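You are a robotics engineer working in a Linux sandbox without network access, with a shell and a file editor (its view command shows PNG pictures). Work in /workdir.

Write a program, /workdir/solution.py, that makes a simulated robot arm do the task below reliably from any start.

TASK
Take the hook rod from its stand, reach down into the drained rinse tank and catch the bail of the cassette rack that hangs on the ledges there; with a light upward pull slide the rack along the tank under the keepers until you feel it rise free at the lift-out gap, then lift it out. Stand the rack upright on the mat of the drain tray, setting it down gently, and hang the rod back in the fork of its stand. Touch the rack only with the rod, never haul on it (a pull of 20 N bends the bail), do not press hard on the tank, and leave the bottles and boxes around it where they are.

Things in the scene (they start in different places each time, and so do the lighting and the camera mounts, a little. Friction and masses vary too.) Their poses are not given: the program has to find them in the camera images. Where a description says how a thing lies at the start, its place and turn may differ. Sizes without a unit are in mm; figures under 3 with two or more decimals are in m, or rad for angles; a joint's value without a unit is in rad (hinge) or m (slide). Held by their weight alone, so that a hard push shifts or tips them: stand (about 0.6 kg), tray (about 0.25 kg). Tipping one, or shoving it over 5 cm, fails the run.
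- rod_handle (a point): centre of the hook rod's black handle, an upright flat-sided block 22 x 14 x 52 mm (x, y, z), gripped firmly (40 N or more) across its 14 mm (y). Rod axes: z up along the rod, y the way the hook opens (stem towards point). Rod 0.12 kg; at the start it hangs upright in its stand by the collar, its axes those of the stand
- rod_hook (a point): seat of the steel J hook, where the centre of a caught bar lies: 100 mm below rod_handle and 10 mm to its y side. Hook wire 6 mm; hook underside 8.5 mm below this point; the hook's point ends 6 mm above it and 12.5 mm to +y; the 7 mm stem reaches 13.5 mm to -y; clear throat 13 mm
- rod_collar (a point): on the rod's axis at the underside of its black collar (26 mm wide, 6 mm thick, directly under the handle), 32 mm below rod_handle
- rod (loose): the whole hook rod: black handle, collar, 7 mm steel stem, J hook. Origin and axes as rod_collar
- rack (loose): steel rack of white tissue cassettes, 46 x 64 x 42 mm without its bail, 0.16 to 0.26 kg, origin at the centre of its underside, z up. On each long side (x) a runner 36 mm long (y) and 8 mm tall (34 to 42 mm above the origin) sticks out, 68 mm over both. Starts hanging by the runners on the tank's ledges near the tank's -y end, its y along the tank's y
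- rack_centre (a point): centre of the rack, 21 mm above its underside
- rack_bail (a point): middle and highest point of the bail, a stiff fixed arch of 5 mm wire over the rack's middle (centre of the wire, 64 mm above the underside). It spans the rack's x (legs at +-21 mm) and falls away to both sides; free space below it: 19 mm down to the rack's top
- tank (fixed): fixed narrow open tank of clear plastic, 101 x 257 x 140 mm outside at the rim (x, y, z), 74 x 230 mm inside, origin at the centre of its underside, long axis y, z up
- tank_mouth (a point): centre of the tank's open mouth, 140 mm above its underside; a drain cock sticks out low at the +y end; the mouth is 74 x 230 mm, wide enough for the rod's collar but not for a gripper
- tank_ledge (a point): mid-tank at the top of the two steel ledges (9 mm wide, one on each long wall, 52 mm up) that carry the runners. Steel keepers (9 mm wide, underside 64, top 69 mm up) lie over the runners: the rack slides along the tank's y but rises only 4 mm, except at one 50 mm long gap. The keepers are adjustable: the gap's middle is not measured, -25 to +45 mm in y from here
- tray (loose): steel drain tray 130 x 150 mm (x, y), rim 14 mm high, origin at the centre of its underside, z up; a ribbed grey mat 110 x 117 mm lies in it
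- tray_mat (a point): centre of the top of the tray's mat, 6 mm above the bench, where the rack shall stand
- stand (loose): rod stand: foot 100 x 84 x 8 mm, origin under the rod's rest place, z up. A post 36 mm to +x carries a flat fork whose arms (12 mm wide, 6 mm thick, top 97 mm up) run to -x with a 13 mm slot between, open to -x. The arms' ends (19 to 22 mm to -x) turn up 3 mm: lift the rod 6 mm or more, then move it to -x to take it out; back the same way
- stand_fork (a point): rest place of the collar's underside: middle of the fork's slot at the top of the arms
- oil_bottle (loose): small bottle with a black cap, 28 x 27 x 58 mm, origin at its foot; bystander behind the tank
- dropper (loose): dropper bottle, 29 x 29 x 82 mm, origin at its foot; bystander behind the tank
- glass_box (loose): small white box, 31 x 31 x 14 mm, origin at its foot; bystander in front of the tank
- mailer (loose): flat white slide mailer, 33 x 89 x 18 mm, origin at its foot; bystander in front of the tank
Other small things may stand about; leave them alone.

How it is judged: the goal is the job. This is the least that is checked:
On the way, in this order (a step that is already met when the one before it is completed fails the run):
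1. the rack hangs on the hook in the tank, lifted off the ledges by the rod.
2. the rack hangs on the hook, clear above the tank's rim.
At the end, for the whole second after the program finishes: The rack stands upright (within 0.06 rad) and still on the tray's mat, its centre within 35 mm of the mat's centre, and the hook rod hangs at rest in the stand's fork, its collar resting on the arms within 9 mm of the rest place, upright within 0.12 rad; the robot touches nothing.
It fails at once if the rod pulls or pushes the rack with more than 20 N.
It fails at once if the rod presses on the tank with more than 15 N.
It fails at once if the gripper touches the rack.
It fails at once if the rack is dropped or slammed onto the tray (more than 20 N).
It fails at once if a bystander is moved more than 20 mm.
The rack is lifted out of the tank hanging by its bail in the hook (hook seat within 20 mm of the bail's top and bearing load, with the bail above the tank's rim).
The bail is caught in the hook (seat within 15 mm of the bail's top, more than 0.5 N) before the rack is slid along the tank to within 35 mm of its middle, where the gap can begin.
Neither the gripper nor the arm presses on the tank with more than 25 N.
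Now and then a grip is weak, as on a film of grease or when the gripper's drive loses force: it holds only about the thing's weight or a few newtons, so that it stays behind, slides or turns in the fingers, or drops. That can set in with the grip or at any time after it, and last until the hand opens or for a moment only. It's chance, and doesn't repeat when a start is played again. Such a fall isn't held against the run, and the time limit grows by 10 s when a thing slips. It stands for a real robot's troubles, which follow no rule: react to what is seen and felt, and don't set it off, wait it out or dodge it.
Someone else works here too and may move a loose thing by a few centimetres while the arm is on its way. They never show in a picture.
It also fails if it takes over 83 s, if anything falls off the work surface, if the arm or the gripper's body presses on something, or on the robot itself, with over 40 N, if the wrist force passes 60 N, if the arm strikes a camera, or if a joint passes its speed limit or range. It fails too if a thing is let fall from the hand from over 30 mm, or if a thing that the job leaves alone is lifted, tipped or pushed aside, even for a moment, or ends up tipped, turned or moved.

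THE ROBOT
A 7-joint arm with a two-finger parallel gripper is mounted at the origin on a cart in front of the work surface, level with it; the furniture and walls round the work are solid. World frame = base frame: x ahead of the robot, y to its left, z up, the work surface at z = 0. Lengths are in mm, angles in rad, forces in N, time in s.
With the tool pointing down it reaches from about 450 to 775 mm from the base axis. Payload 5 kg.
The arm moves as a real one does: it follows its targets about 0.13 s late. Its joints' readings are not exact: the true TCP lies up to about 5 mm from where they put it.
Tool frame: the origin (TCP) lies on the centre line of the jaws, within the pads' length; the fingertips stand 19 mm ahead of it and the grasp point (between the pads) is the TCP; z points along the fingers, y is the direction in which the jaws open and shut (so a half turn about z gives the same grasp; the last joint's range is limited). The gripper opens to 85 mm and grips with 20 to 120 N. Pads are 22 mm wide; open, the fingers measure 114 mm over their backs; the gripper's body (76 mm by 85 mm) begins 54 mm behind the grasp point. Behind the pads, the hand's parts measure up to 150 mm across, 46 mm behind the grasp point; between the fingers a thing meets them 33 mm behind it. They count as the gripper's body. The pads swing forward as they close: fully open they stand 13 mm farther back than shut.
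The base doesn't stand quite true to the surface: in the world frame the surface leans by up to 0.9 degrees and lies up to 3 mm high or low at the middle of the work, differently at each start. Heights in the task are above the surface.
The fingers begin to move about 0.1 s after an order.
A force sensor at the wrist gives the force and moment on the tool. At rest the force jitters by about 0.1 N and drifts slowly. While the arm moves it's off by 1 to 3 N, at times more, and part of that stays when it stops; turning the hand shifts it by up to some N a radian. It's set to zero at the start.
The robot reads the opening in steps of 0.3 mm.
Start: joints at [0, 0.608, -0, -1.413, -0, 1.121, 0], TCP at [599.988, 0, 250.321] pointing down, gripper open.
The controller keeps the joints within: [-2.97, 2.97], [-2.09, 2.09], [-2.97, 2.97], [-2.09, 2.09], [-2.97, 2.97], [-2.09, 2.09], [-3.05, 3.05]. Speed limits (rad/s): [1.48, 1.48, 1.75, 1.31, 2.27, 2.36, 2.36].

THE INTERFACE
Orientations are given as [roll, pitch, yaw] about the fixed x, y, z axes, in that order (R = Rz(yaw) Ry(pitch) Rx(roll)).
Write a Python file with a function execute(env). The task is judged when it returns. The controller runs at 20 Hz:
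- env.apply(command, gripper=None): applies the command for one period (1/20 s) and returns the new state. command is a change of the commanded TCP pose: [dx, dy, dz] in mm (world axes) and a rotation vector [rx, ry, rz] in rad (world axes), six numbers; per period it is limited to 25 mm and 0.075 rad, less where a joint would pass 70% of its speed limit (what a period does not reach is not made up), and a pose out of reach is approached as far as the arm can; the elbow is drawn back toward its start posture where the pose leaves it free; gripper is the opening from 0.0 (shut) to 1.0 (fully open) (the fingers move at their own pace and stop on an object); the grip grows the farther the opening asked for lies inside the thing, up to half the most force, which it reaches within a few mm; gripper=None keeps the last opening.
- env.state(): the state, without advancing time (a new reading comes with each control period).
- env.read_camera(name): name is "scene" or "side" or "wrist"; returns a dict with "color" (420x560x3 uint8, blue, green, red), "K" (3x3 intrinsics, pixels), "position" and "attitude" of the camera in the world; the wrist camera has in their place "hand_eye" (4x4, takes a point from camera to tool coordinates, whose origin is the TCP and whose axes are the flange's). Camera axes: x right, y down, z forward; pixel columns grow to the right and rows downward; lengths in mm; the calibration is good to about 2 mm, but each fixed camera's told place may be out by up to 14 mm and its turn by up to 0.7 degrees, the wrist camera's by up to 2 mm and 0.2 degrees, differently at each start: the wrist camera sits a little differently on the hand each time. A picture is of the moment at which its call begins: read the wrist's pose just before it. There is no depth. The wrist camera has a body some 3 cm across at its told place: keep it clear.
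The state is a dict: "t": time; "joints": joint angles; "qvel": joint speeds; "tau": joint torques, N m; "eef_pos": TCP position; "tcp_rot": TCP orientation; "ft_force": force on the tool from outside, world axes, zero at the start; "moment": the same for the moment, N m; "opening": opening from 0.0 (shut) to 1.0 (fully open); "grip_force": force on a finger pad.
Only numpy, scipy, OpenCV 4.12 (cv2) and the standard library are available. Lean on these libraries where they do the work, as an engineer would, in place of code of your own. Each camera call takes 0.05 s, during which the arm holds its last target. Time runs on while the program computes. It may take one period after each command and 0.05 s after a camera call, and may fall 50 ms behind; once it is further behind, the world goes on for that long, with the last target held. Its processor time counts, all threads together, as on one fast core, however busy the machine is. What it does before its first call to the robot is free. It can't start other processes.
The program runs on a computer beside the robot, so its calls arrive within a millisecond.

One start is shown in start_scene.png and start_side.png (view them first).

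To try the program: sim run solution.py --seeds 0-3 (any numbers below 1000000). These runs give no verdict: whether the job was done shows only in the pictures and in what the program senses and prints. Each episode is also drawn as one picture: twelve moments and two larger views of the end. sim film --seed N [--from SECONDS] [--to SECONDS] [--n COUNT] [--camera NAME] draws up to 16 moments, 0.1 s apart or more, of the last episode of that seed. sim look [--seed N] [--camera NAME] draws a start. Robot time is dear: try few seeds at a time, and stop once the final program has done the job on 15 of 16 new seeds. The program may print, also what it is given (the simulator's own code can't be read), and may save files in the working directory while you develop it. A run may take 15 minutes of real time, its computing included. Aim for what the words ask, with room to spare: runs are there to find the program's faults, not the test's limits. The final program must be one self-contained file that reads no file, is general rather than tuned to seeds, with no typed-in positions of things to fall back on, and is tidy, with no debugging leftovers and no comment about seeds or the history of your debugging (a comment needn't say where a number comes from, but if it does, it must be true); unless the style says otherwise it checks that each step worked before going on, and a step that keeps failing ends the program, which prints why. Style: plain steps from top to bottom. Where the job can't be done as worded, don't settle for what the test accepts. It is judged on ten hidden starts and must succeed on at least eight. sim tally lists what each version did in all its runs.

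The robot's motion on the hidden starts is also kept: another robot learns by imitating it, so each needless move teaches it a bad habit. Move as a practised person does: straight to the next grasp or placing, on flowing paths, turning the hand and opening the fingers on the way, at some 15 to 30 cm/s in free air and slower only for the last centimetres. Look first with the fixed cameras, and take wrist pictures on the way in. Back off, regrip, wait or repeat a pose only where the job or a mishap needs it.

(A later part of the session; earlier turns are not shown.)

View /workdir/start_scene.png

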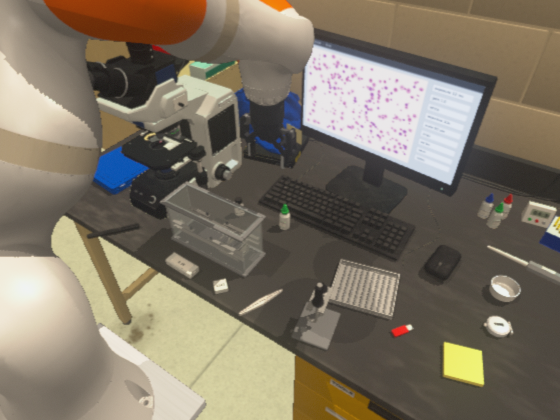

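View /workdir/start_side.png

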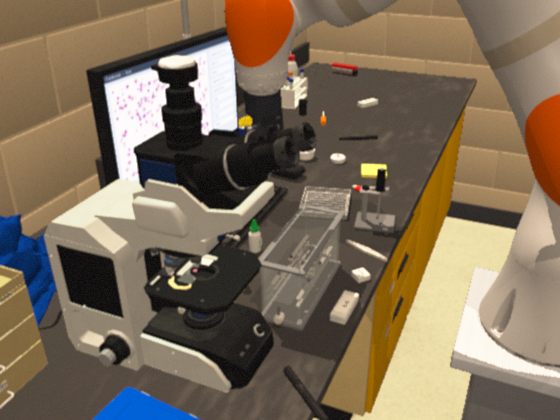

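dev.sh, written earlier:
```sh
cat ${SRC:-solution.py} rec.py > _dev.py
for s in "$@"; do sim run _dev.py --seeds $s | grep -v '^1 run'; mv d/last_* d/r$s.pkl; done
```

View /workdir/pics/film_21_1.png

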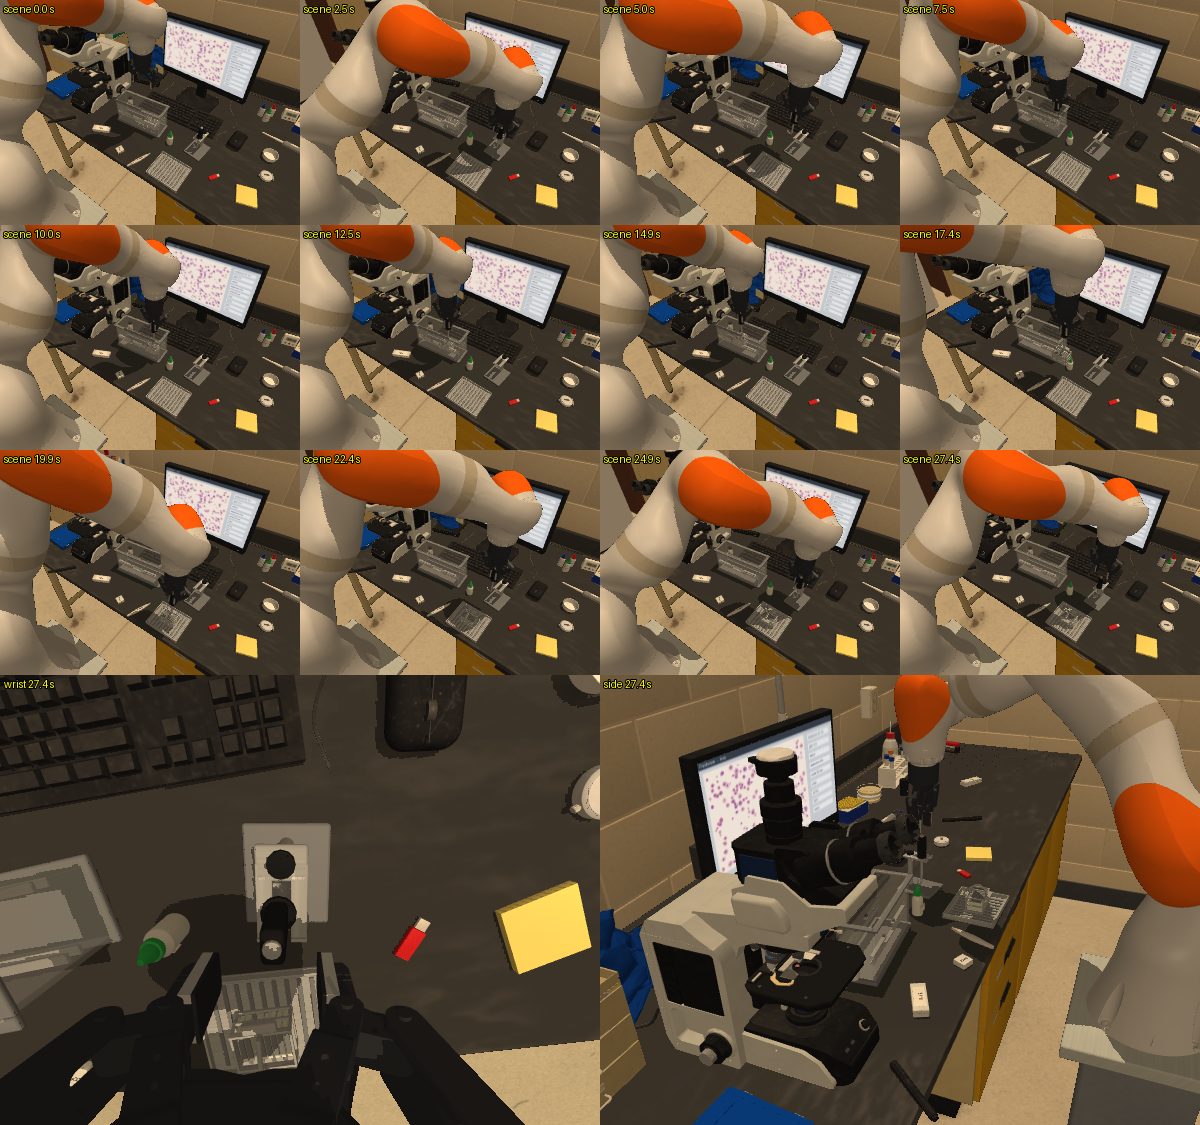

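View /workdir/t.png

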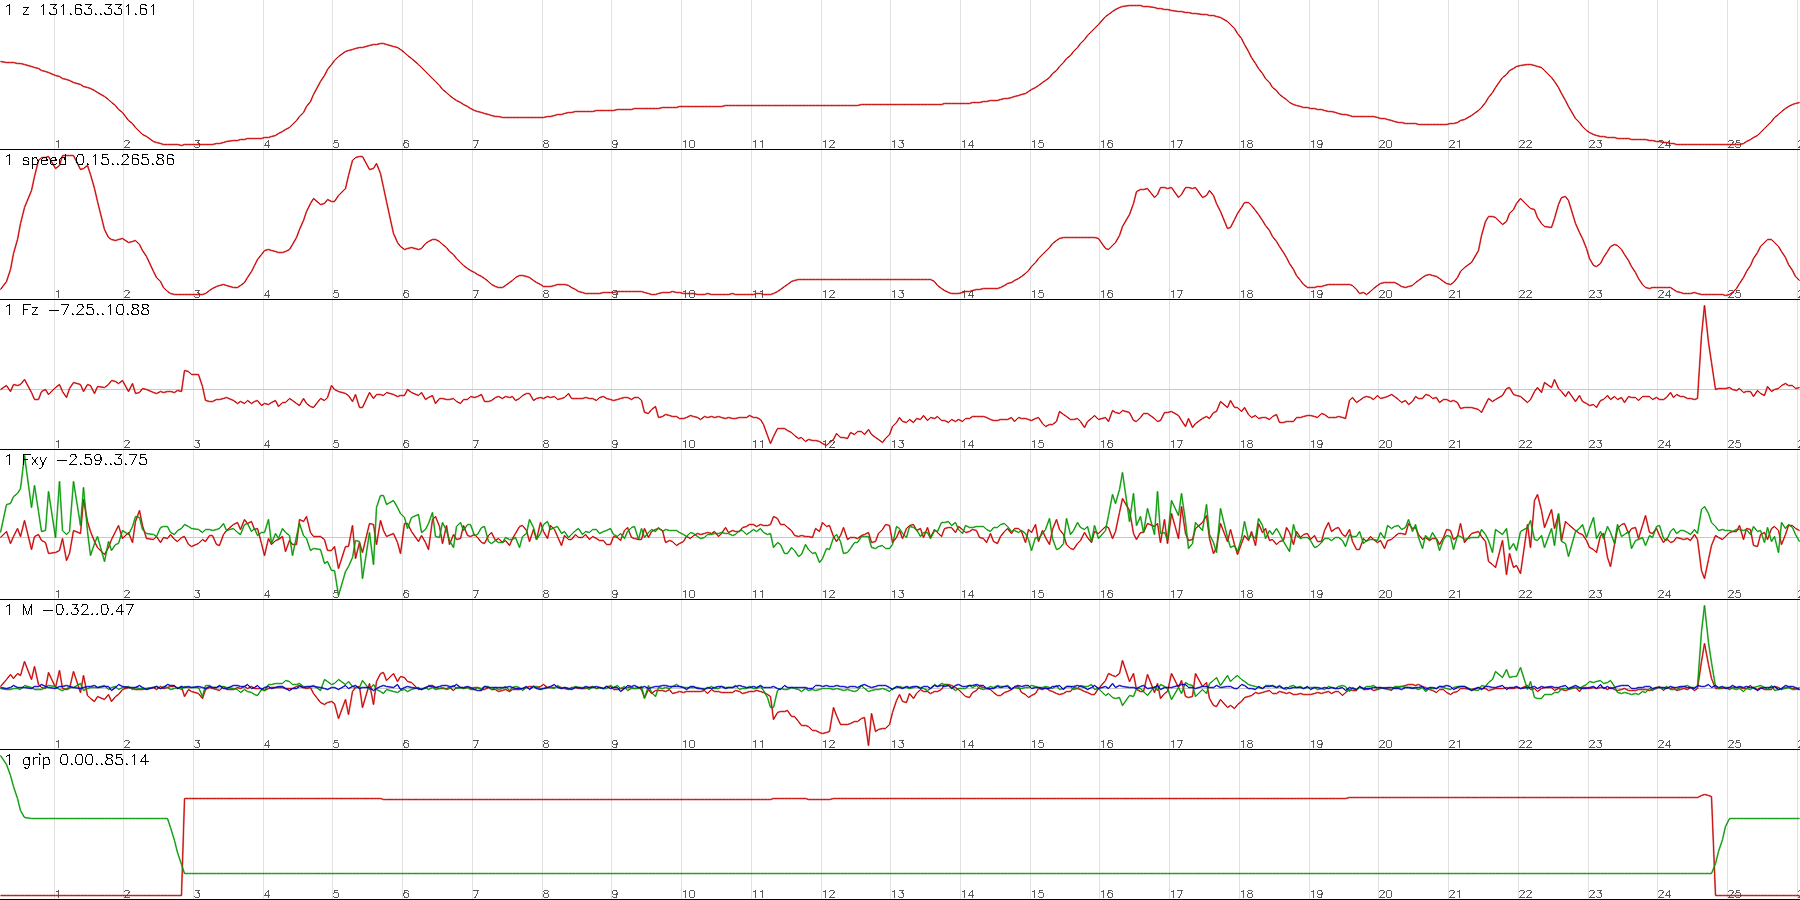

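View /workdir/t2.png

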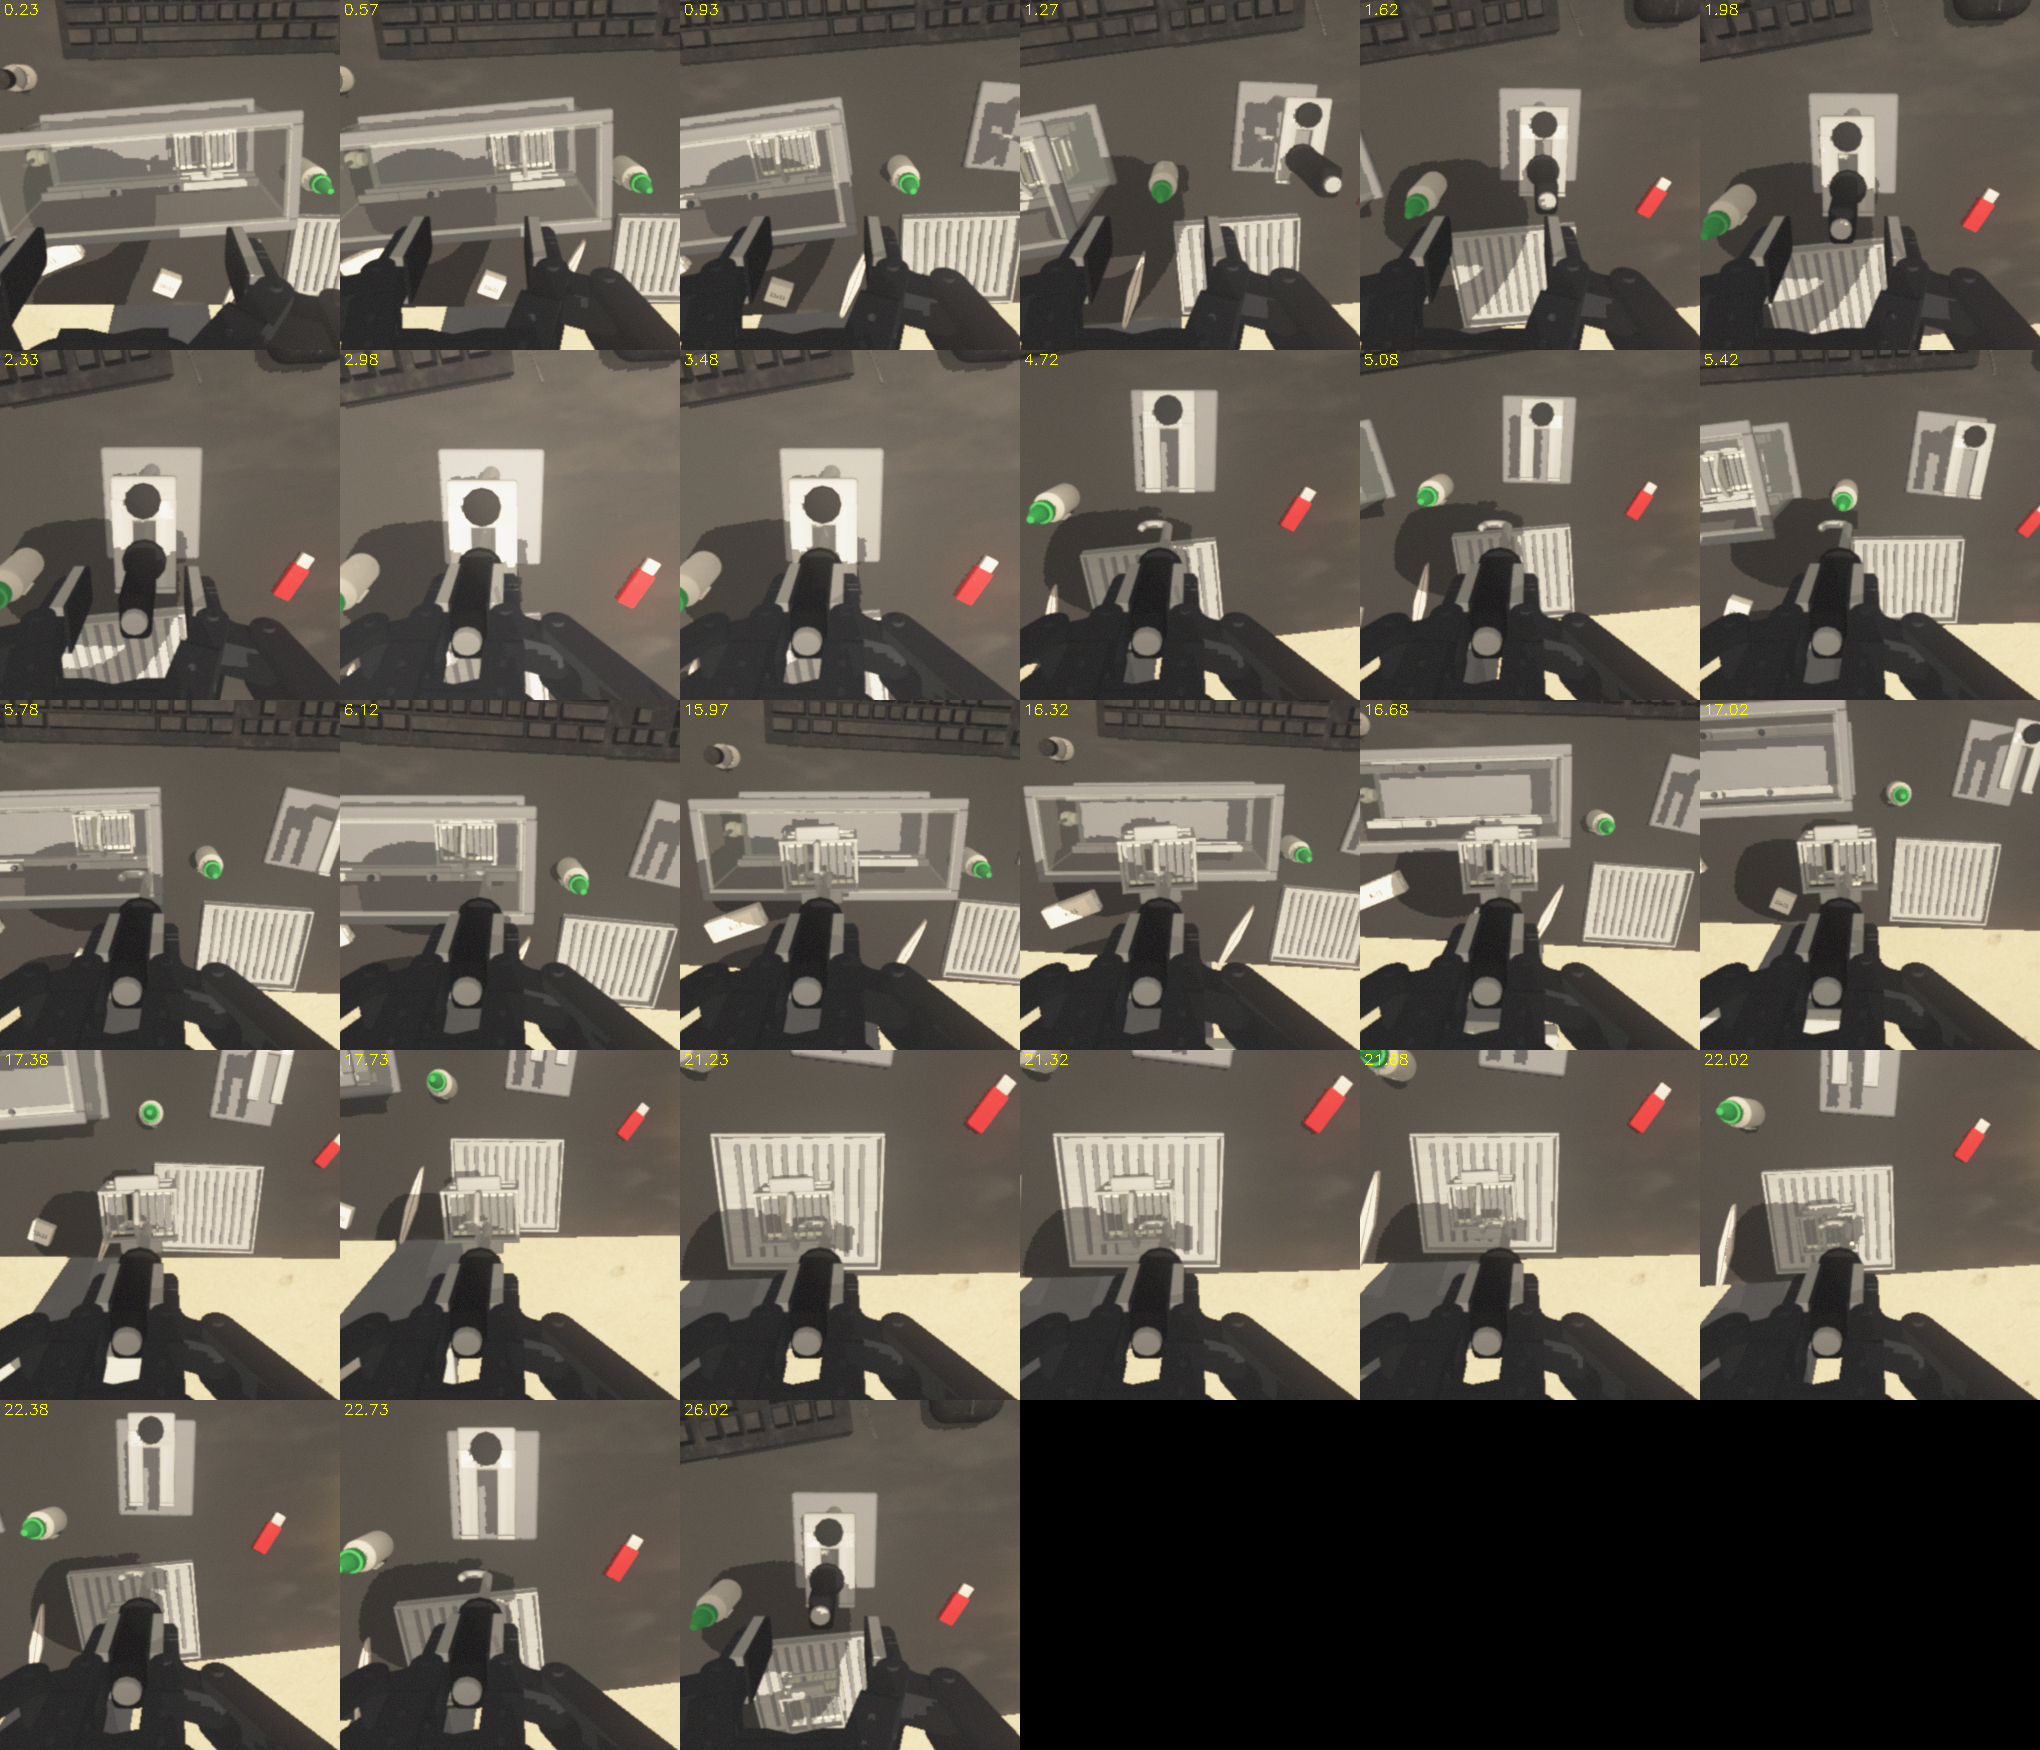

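```bash
cd /workdir; sh dev.sh 0 2 3 4 5 6 | cut -c1-150
```

```text
seed 0: ran (11.63 s, 0.13 s of it while the program computed)
  peaks (forces smoothed over 0.04 s; joint_speed as a share of its limit): {'wrist_N': 4.04, 'joint_speed': 0.34}
  printed:
      see stand [ 449.015 -309.246    0.894   -0.034] 0.53 0.55 [589. -22. 247.]
      see stand [ 449.311 -308.569    1.874   -0.032] 0.64 0.73 [554. -94. 237.]
      see stand [ 451.109 -306.504    4.11    -0.042] 0.57 0.73 [ 514. -175.  225.]
      see stand [ 450.304 -307.61     4.505   -0.046] 0.64 0.81 [ 475. -256.  215.]
      see stand [ 449.803 -307.734    2.812   -0.051] 0.64 0.74 [ 453. -303.  196.]
      see stand [ 449.535 -307.708    2.543   -0.052] 0.64 0.69 [ 450. -307.  161.]
      see stand [ 449.672 -307.792    2.757   -0.053] 0.63 0.67 [ 450. -308.  136.]
    3.23 gripped [ 449.67 -307.73  132.69   -0.05] [-0.4  0.2  3.4] 60
    3.73 lifted [ 449.6  -307.7   137.2    -0.05] [-0.   0.2 -1. ] 4
      see tank [438.205  62.386   0.842   0.213] 0.45 0.61 [455. -35. 275.]
      rack -51.0 0.36 0.27
      see tank [436.148  70.728   0.622   0.216] 0.47 0.52 [458. -15. 255.]
      rack -59.5 0.42 0.29
      see tank [436.247  70.772   1.429   0.217] 0.43 0.46 [455. -16. 229.]
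      rack -60.0 0.43 0.33
    7.88 beside -60.0 [455.36 -16.04 177.18   0.22] [-0.4  0.2  0.2] 0
    Traceback (most recent call last):
      File "/workdir/_dev.py", line 435, in execute
        try: _execute(r)
             ~~~~~~~~^^^
      File "/workdir/_dev.py", line 351, in execute
        raise Failed("missed")
    program.Failed: missed
seed 0 drawn, picture: /workdir/pics/film_22_0.png
seed 2: ran (4.69 s, 0.14 s of it while the program computed)
  peaks (forces smoothed over 0.04 s; joint_speed as a share of its limit): {'wrist_N': 21.53, 'joint_speed': 0.32}
  printed:
      see stand [ 439.885 -280.601    0.796   -0.184] 0.56 0.72 [600.  -0. 250.]
      see stand [ 439.199 -280.587    1.398   -0.183] 0.62 0.81 [588. -21. 247.]
      see stand [ 439.331 -281.942    0.969   -0.176] 0.62 0.75 [548. -91. 236.]
      see stand [ 438.864 -282.578    0.303   -0.185] 0.59 0.83 [ 503. -169.  224.]
      see stand [ 438.515 -283.113    0.097   -0.187] 0.58 0.72 [ 460. -245.  210.]
      see stand [ 438.669 -282.777   -1.06    -0.194] 0.63 0.69 [ 439. -281.  186.]
      see stand [ 438.616 -282.543   -1.032   -0.197] 0.63 0.61 [ 438. -283.  154.]
      see stand [ 438.366 -282.318   -1.375   -0.194] 0.6 0.58 [ 439. -283.  133.]
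    3.24 gripped [ 438.47 -282.51  128.41   -0.19] [-2.4 -0.  17.4] 61
    Traceback (most recent call last):
      File "/workdir/_dev.py", line 435, in execute
        try: _execute(r)
             ~~~~~~~~^^^
      File "/workdir/_dev.py", line 335, in execute
        arm.go(stand.at(0, 0, G + 9), FINE, within=5)
        ~~~~~~^^^^^^^^^^^^^^^^^^^^^^^^^^^^^^^^^^^^^^^
      File "/workdir/_dev.py", line 303, in go
        raise Failed("the hand met something")
    program.Failed: the hand met something
seed 2 drawn, picture: /workdir/pics/film_23_2.png
seed 3: ran (11.62 s, 0.12 s of it while the program computed)
  peaks (forces smoothed over 0.04 s; joint_speed as a share of its limit): {'wrist_N': 3.73, 'joint_speed': 0.3}; upsets: ['tray was moved 25 mm at 1
  printed:
      see stand [ 603.279 -308.558    0.871   -0.127] 0.58 0.61 [ 600. -104.  235.]
      see stand [ 603.237 -308.417    1.675   -0.117] 0.57 0.69 [ 600. -194.  222.]
      see stand [ 603.507 -308.867    1.122   -0.12 ] 0.57 0.79 [ 602. -278.  208.]
      see stand [ 603.429 -308.886    0.19    -0.122] 0.57 0.66 [ 603. -308.  179.]
      see stand [ 606.446 -309.204    0.216   -0.124] 0.57 0.55 [ 603. -309.  145.]
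    3.07 gripped [ 606.41 -309.22  130.31   -0.12] [-0.7 -0.3  2.1] 59
    3.57 lifted [ 606.42 -309.18  134.8    -0.12] [-0.4 -0.1 -1.4] 59
      see tank [519.487  67.769  -1.075   0.318] 0.54 0.6 [542. -29. 275.]
      rack -76.0 0.2 0.19
      see tank [519.387  67.301  -3.038   0.314] 0.48 0.64 [542. -12. 256.]
      rack -38.0 0.13 0.13
      see tank [518.865  67.179  -4.11    0.309] 0.44 0.53 [550. -27. 240.]
      rack -59.0 0.32 0.27
    7.87 beside -60.0 [545.9  -17.6  171.55   0.31] [-0.1 -0.5 -1.6] 59
    Traceback (most recent call last):
      File "/workdir/_dev.py", line 435, in execute
        try: _execute(r)
             ~~~~~~~~^^^
      File "/workdir/_dev.py", line 351, in execute
        raise Failed("missed")
    program.Failed: missed
seed 3 drawn, picture: /workdir/pics/film_24_3.png
seed 4: ran (11.47 s, 0.12 s of it while the program computed)
  peaks (forces smoothed over 0.04 s; joint_speed as a share of its limit): {'wrist_N': 3.68, 'joint_speed': 0.52}
  printed:
      see stand [ 616.413 -292.935    1.541    0.073] 0.69 0.83 [ 603. -104.  234.]
      see stand [ 616.114 -292.159    1.571    0.075] 0.64 0.83 [ 607. -194.  220.]
      see stand [ 616.102 -291.264    2.171    0.071] 0.65 0.95 [ 614. -272.  205.]
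      see stand [ 616.21  -291.101    3.083    0.07 ] 0.67 0.9 [ 616. -292.  173.]
      see stand [ 616.276 -291.099    3.423    0.07 ] 0.66 0.88 [ 616. -291.  141.]
    2.92 gripped [ 616.31 -291.16  133.16    0.07] [0.6 0.6 2.1] 59
    3.42 lifted [ 616.19 -291.1   137.65    0.07] [ 1.   0.  -1.2] 59
      see tank [467.719  45.173  -0.443  -0.204] 0.42 0.54 [ 486. -118.  276.]
      rack -49.5 0.43 0.3
      see tank [470.13   50.692   0.074  -0.204] 0.54 0.74 [456. -49. 277.]
      rack -56.5 0.4 0.4
      see tank [470.359  50.661   0.737  -0.205] 0.53 0.72 [453. -31. 257.]
      rack -56.5 0.34 0.17
      see tank [470.343  50.48    0.806  -0.204] 0.49 0.7 [455. -29. 228.]
      rack -56.5 0.44 0.3
    7.62 beside -56.5 [453.6  -34.45 175.17  -0.2 ] [ 0.3  0.3 -1.4] 58
    Traceback (most recent call last):
      File "/workdir/_dev.py", line 435, in execute
        try: _execute(r)
             ~~~~~~~~^^^
      File "/workdir/_dev.py", line 351, in execute
        raise Failed("missed")
    program.Failed: missed
seed 4 drawn, picture: /workdir/pics/film_25_4.png
seed 5: ran (11.19 s, 0.14 s of it while the program computed)
  peaks (forces smoothed over 0.04 s; joint_speed as a share of its limit): {'wrist_N': 5.12, 'joint_speed': 0.38}
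  printed:
      see stand [ 418.246 -255.889   -1.001   -0.266] 0.52 0.77 [600.  -0. 250.]
      see stand [ 417.659 -256.837   -1.653   -0.263] 0.56 0.76 [586. -20. 247.]
      see stand [ 417.255 -258.09    -2.292   -0.259] 0.65 0.84 [540. -85. 235.]
      see stand [ 417.175 -258.604   -3.009   -0.263] 0.65 0.8 [ 488. -159.  221.]
      see stand [ 417.427 -258.65    -3.435   -0.257] 0.6 0.73 [ 438. -229.  206.]
      see stand [ 417.64  -258.728   -2.9     -0.268] 0.62 0.63 [ 418. -258.  179.]
      see stand [ 417.741 -258.593   -2.904   -0.269] 0.61 0.58 [ 417. -259.  145.]
    3.09 gripped [ 417.62 -258.68  126.93   -0.26] [-0.4 -0.1  4.9] 59
    3.59 lifted [ 417.55 -258.62  131.43   -0.26] [-0.1 -0.1 -1.5] 58
      see tank [555.242 -32.591  -1.839  -0.198] 0.61 0.69 [ 516. -134.  274.]
      rack -51.5 0.32 0.18
      see tank [554.888 -32.796  -2.279  -0.197] 0.58 0.73 [ 534. -119.  255.]
      rack -50.5 0.32 0.24
      see tank [554.407 -32.786  -3.3    -0.191] 0.5 0.72 [ 539. -112.  231.]
      rack -50.5 0.29 0.21
    7.44 beside -51.0 [ 539.16 -111.31  171.06   -0.19] [ 0.1 -0.3 -1.1] 58
    Traceback (most recent call last):
      File "/workdir/_dev.py", line 435, in execute
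        try: _execute(r)
             ~~~~~~~~^^^
      File "/workdir/_dev.py", line 351, in execute
        raise Failed("missed")
    program.Failed: missed
seed 5 drawn, picture: /workdir/pics/film_26_5.png
seed 6: ran (34.23 s, 0.12 s of it while the program computed)
  peaks (forces smoothed over 0.04 s; joint_speed as a share of its limit): {'wrist_N': 7.87, 'joint_speed': 0.58}
  printed:
      see stand [ 402.917 -257.205    1.686   -0.03 ] 0.52 0.62 [600.  -0. 250.]
      see stand [ 404.031 -255.079    4.079   -0.028] 0.62 0.86 [585. -19. 247.]
      see stand [ 405.638 -253.987    5.512   -0.029] 0.66 0.82 [537. -83. 236.]
      see stand [ 405.789 -253.863    5.762   -0.029] 0.57 0.75 [ 482. -155.  225.]
      see stand [ 405.749 -253.409    4.79    -0.038] 0.61 0.9 [ 429. -224.  214.]
      see stand [ 405.953 -253.112    5.073   -0.038] 0.7 0.96 [ 407. -253.  188.]
      see stand [ 406.169 -253.139    5.71    -0.038] 0.69 0.89 [ 406. -253.  154.]
    3.08 gripped [ 406.11 -253.2   135.57   -0.04] [-0.4  0.3  5.4] 59
    3.58 lifted [ 406.02 -253.15  140.08   -0.04] [-0.1 -0.2 -1.2] 58
      see tank [553.101  -8.83    1.22   -0.35 ] 0.58 0.72 [ 498. -115.  278.]
      rack -60.0 0.46 0.3
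      see tank [554.364  -7.905   3.709  -0.351] 0.54 0.79 [530. -83. 269.]
      rack -61.0 0.44 0.23
      see tank [574.819  47.642   4.401  -0.351] 0.51 0.45 [524. -91. 239.]
    7.38 beside -60.5 [523.3  -93.01 180.21  -0.35] [-0.  -0.2 -1.2] 58
    9.68 caught 1.1124332383054139 [529.81 -75.17 188.35  -0.35] [ 0.1 -0.4 -3.3] 58
    10.03 weight 2.7182536346205577 [529.74 -75.15 189.38  -0.35] [ 0.1  0.1 -3.7] 58
    11.32 keeper 4.073546913445853 [529.73 -75.15 192.42  -0.35] [-0.1 -0.1 -5.4] 58
    14.28 gap -0.4326513190253145 20.483659336844553 [557.23  -0.18 194.1   -0.35] [-0.2 -0.1 -3.7] 59
    16.48 out [557.73   0.86 302.57  -0.35] [ 0.3 -0.  -3.6] 59
      see tray [ 581.166 -319.935    0.25     0.181] 0.57 0.71 [558.   1. 308.]
      see tray [ 576.921 -320.39     0.596    0.177] 0.63 0.74 [559. -18. 334.]
      see tray [ 576.793 -319.914    1.176    0.176] 0.63 0.75 [564. -80. 333.]
      see tray [ 576.777 -319.023    3.041    0.176] 0.63 0.75 [ 568. -150.  328.]
      see tray [ 576.608 -318.846    4.947    0.175] 0.62 1.0 [ 572. -219.  324.]
      see tray [ 576.613 -319.022    6.517    0.174] 0.55 0.82 [ 576. -288.  321.]
      see tray [ 576.726 -319.104    7.158    0.174] 0.55 0.78 [ 578. -326.  294.]
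    20.32 down -4.120157510118759 [ 578.35 -328.72  173.99    0.17] [-0.7  0.1 -1.8] 59
    21.88 free [ 581.7  -348.27  170.52    0.17] [-0.2  0.1 -1. ] 59
      see stand [ 405.664 -253.947    6.199   -0.035] 0.22 0.59 [ 582. -348.  176.]
      see stand [ 405.814 -252.829    6.909   -0.039] 0.25 0.58 [ 580. -347.  216.]
      see stand [ 405.795 -253.34     6.754   -0.024] 0.49 0.69 [ 543. -332.  248.]
      see stand [ 405.67  -252.596    5.822   -0.045] 0.62 0.86 [ 483. -308.  250.]
      see stand [ 405.688 -253.195    5.103   -0.037] 0.71 0.94 [ 420. -282.  251.]
      see stand [ 405.859 -253.295    4.179   -0.036] 0.75 1.0 [ 366. -259.  243.]
      see stand [ 406.258 -253.142    3.88    -0.036] 0.76 0.94 [ 358. -254.  191.]
    Traceback (most recent call last):
      File "/workdir/_dev.py", line 435, in execute
        try: _execute(r)
             ~~~~~~~~^^^
      File "/workdir/_dev.py", line 413, in execute
        arm.go(stand.at(0, 0, G + 3), FINE, within=2.5)
        ~~~~~~^^^^^^^^^^^^^^^^^^^^^^^^^^^^^^^^^^^^^^^^^
      File "/workdir/_dev.py", line 306, in go
        raise Failed("the hand does not reach its goal")
    program.Failed: the hand does not reach its goal
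seed 6 drawn, picture: /workdir/pics/film_27_6.png
```

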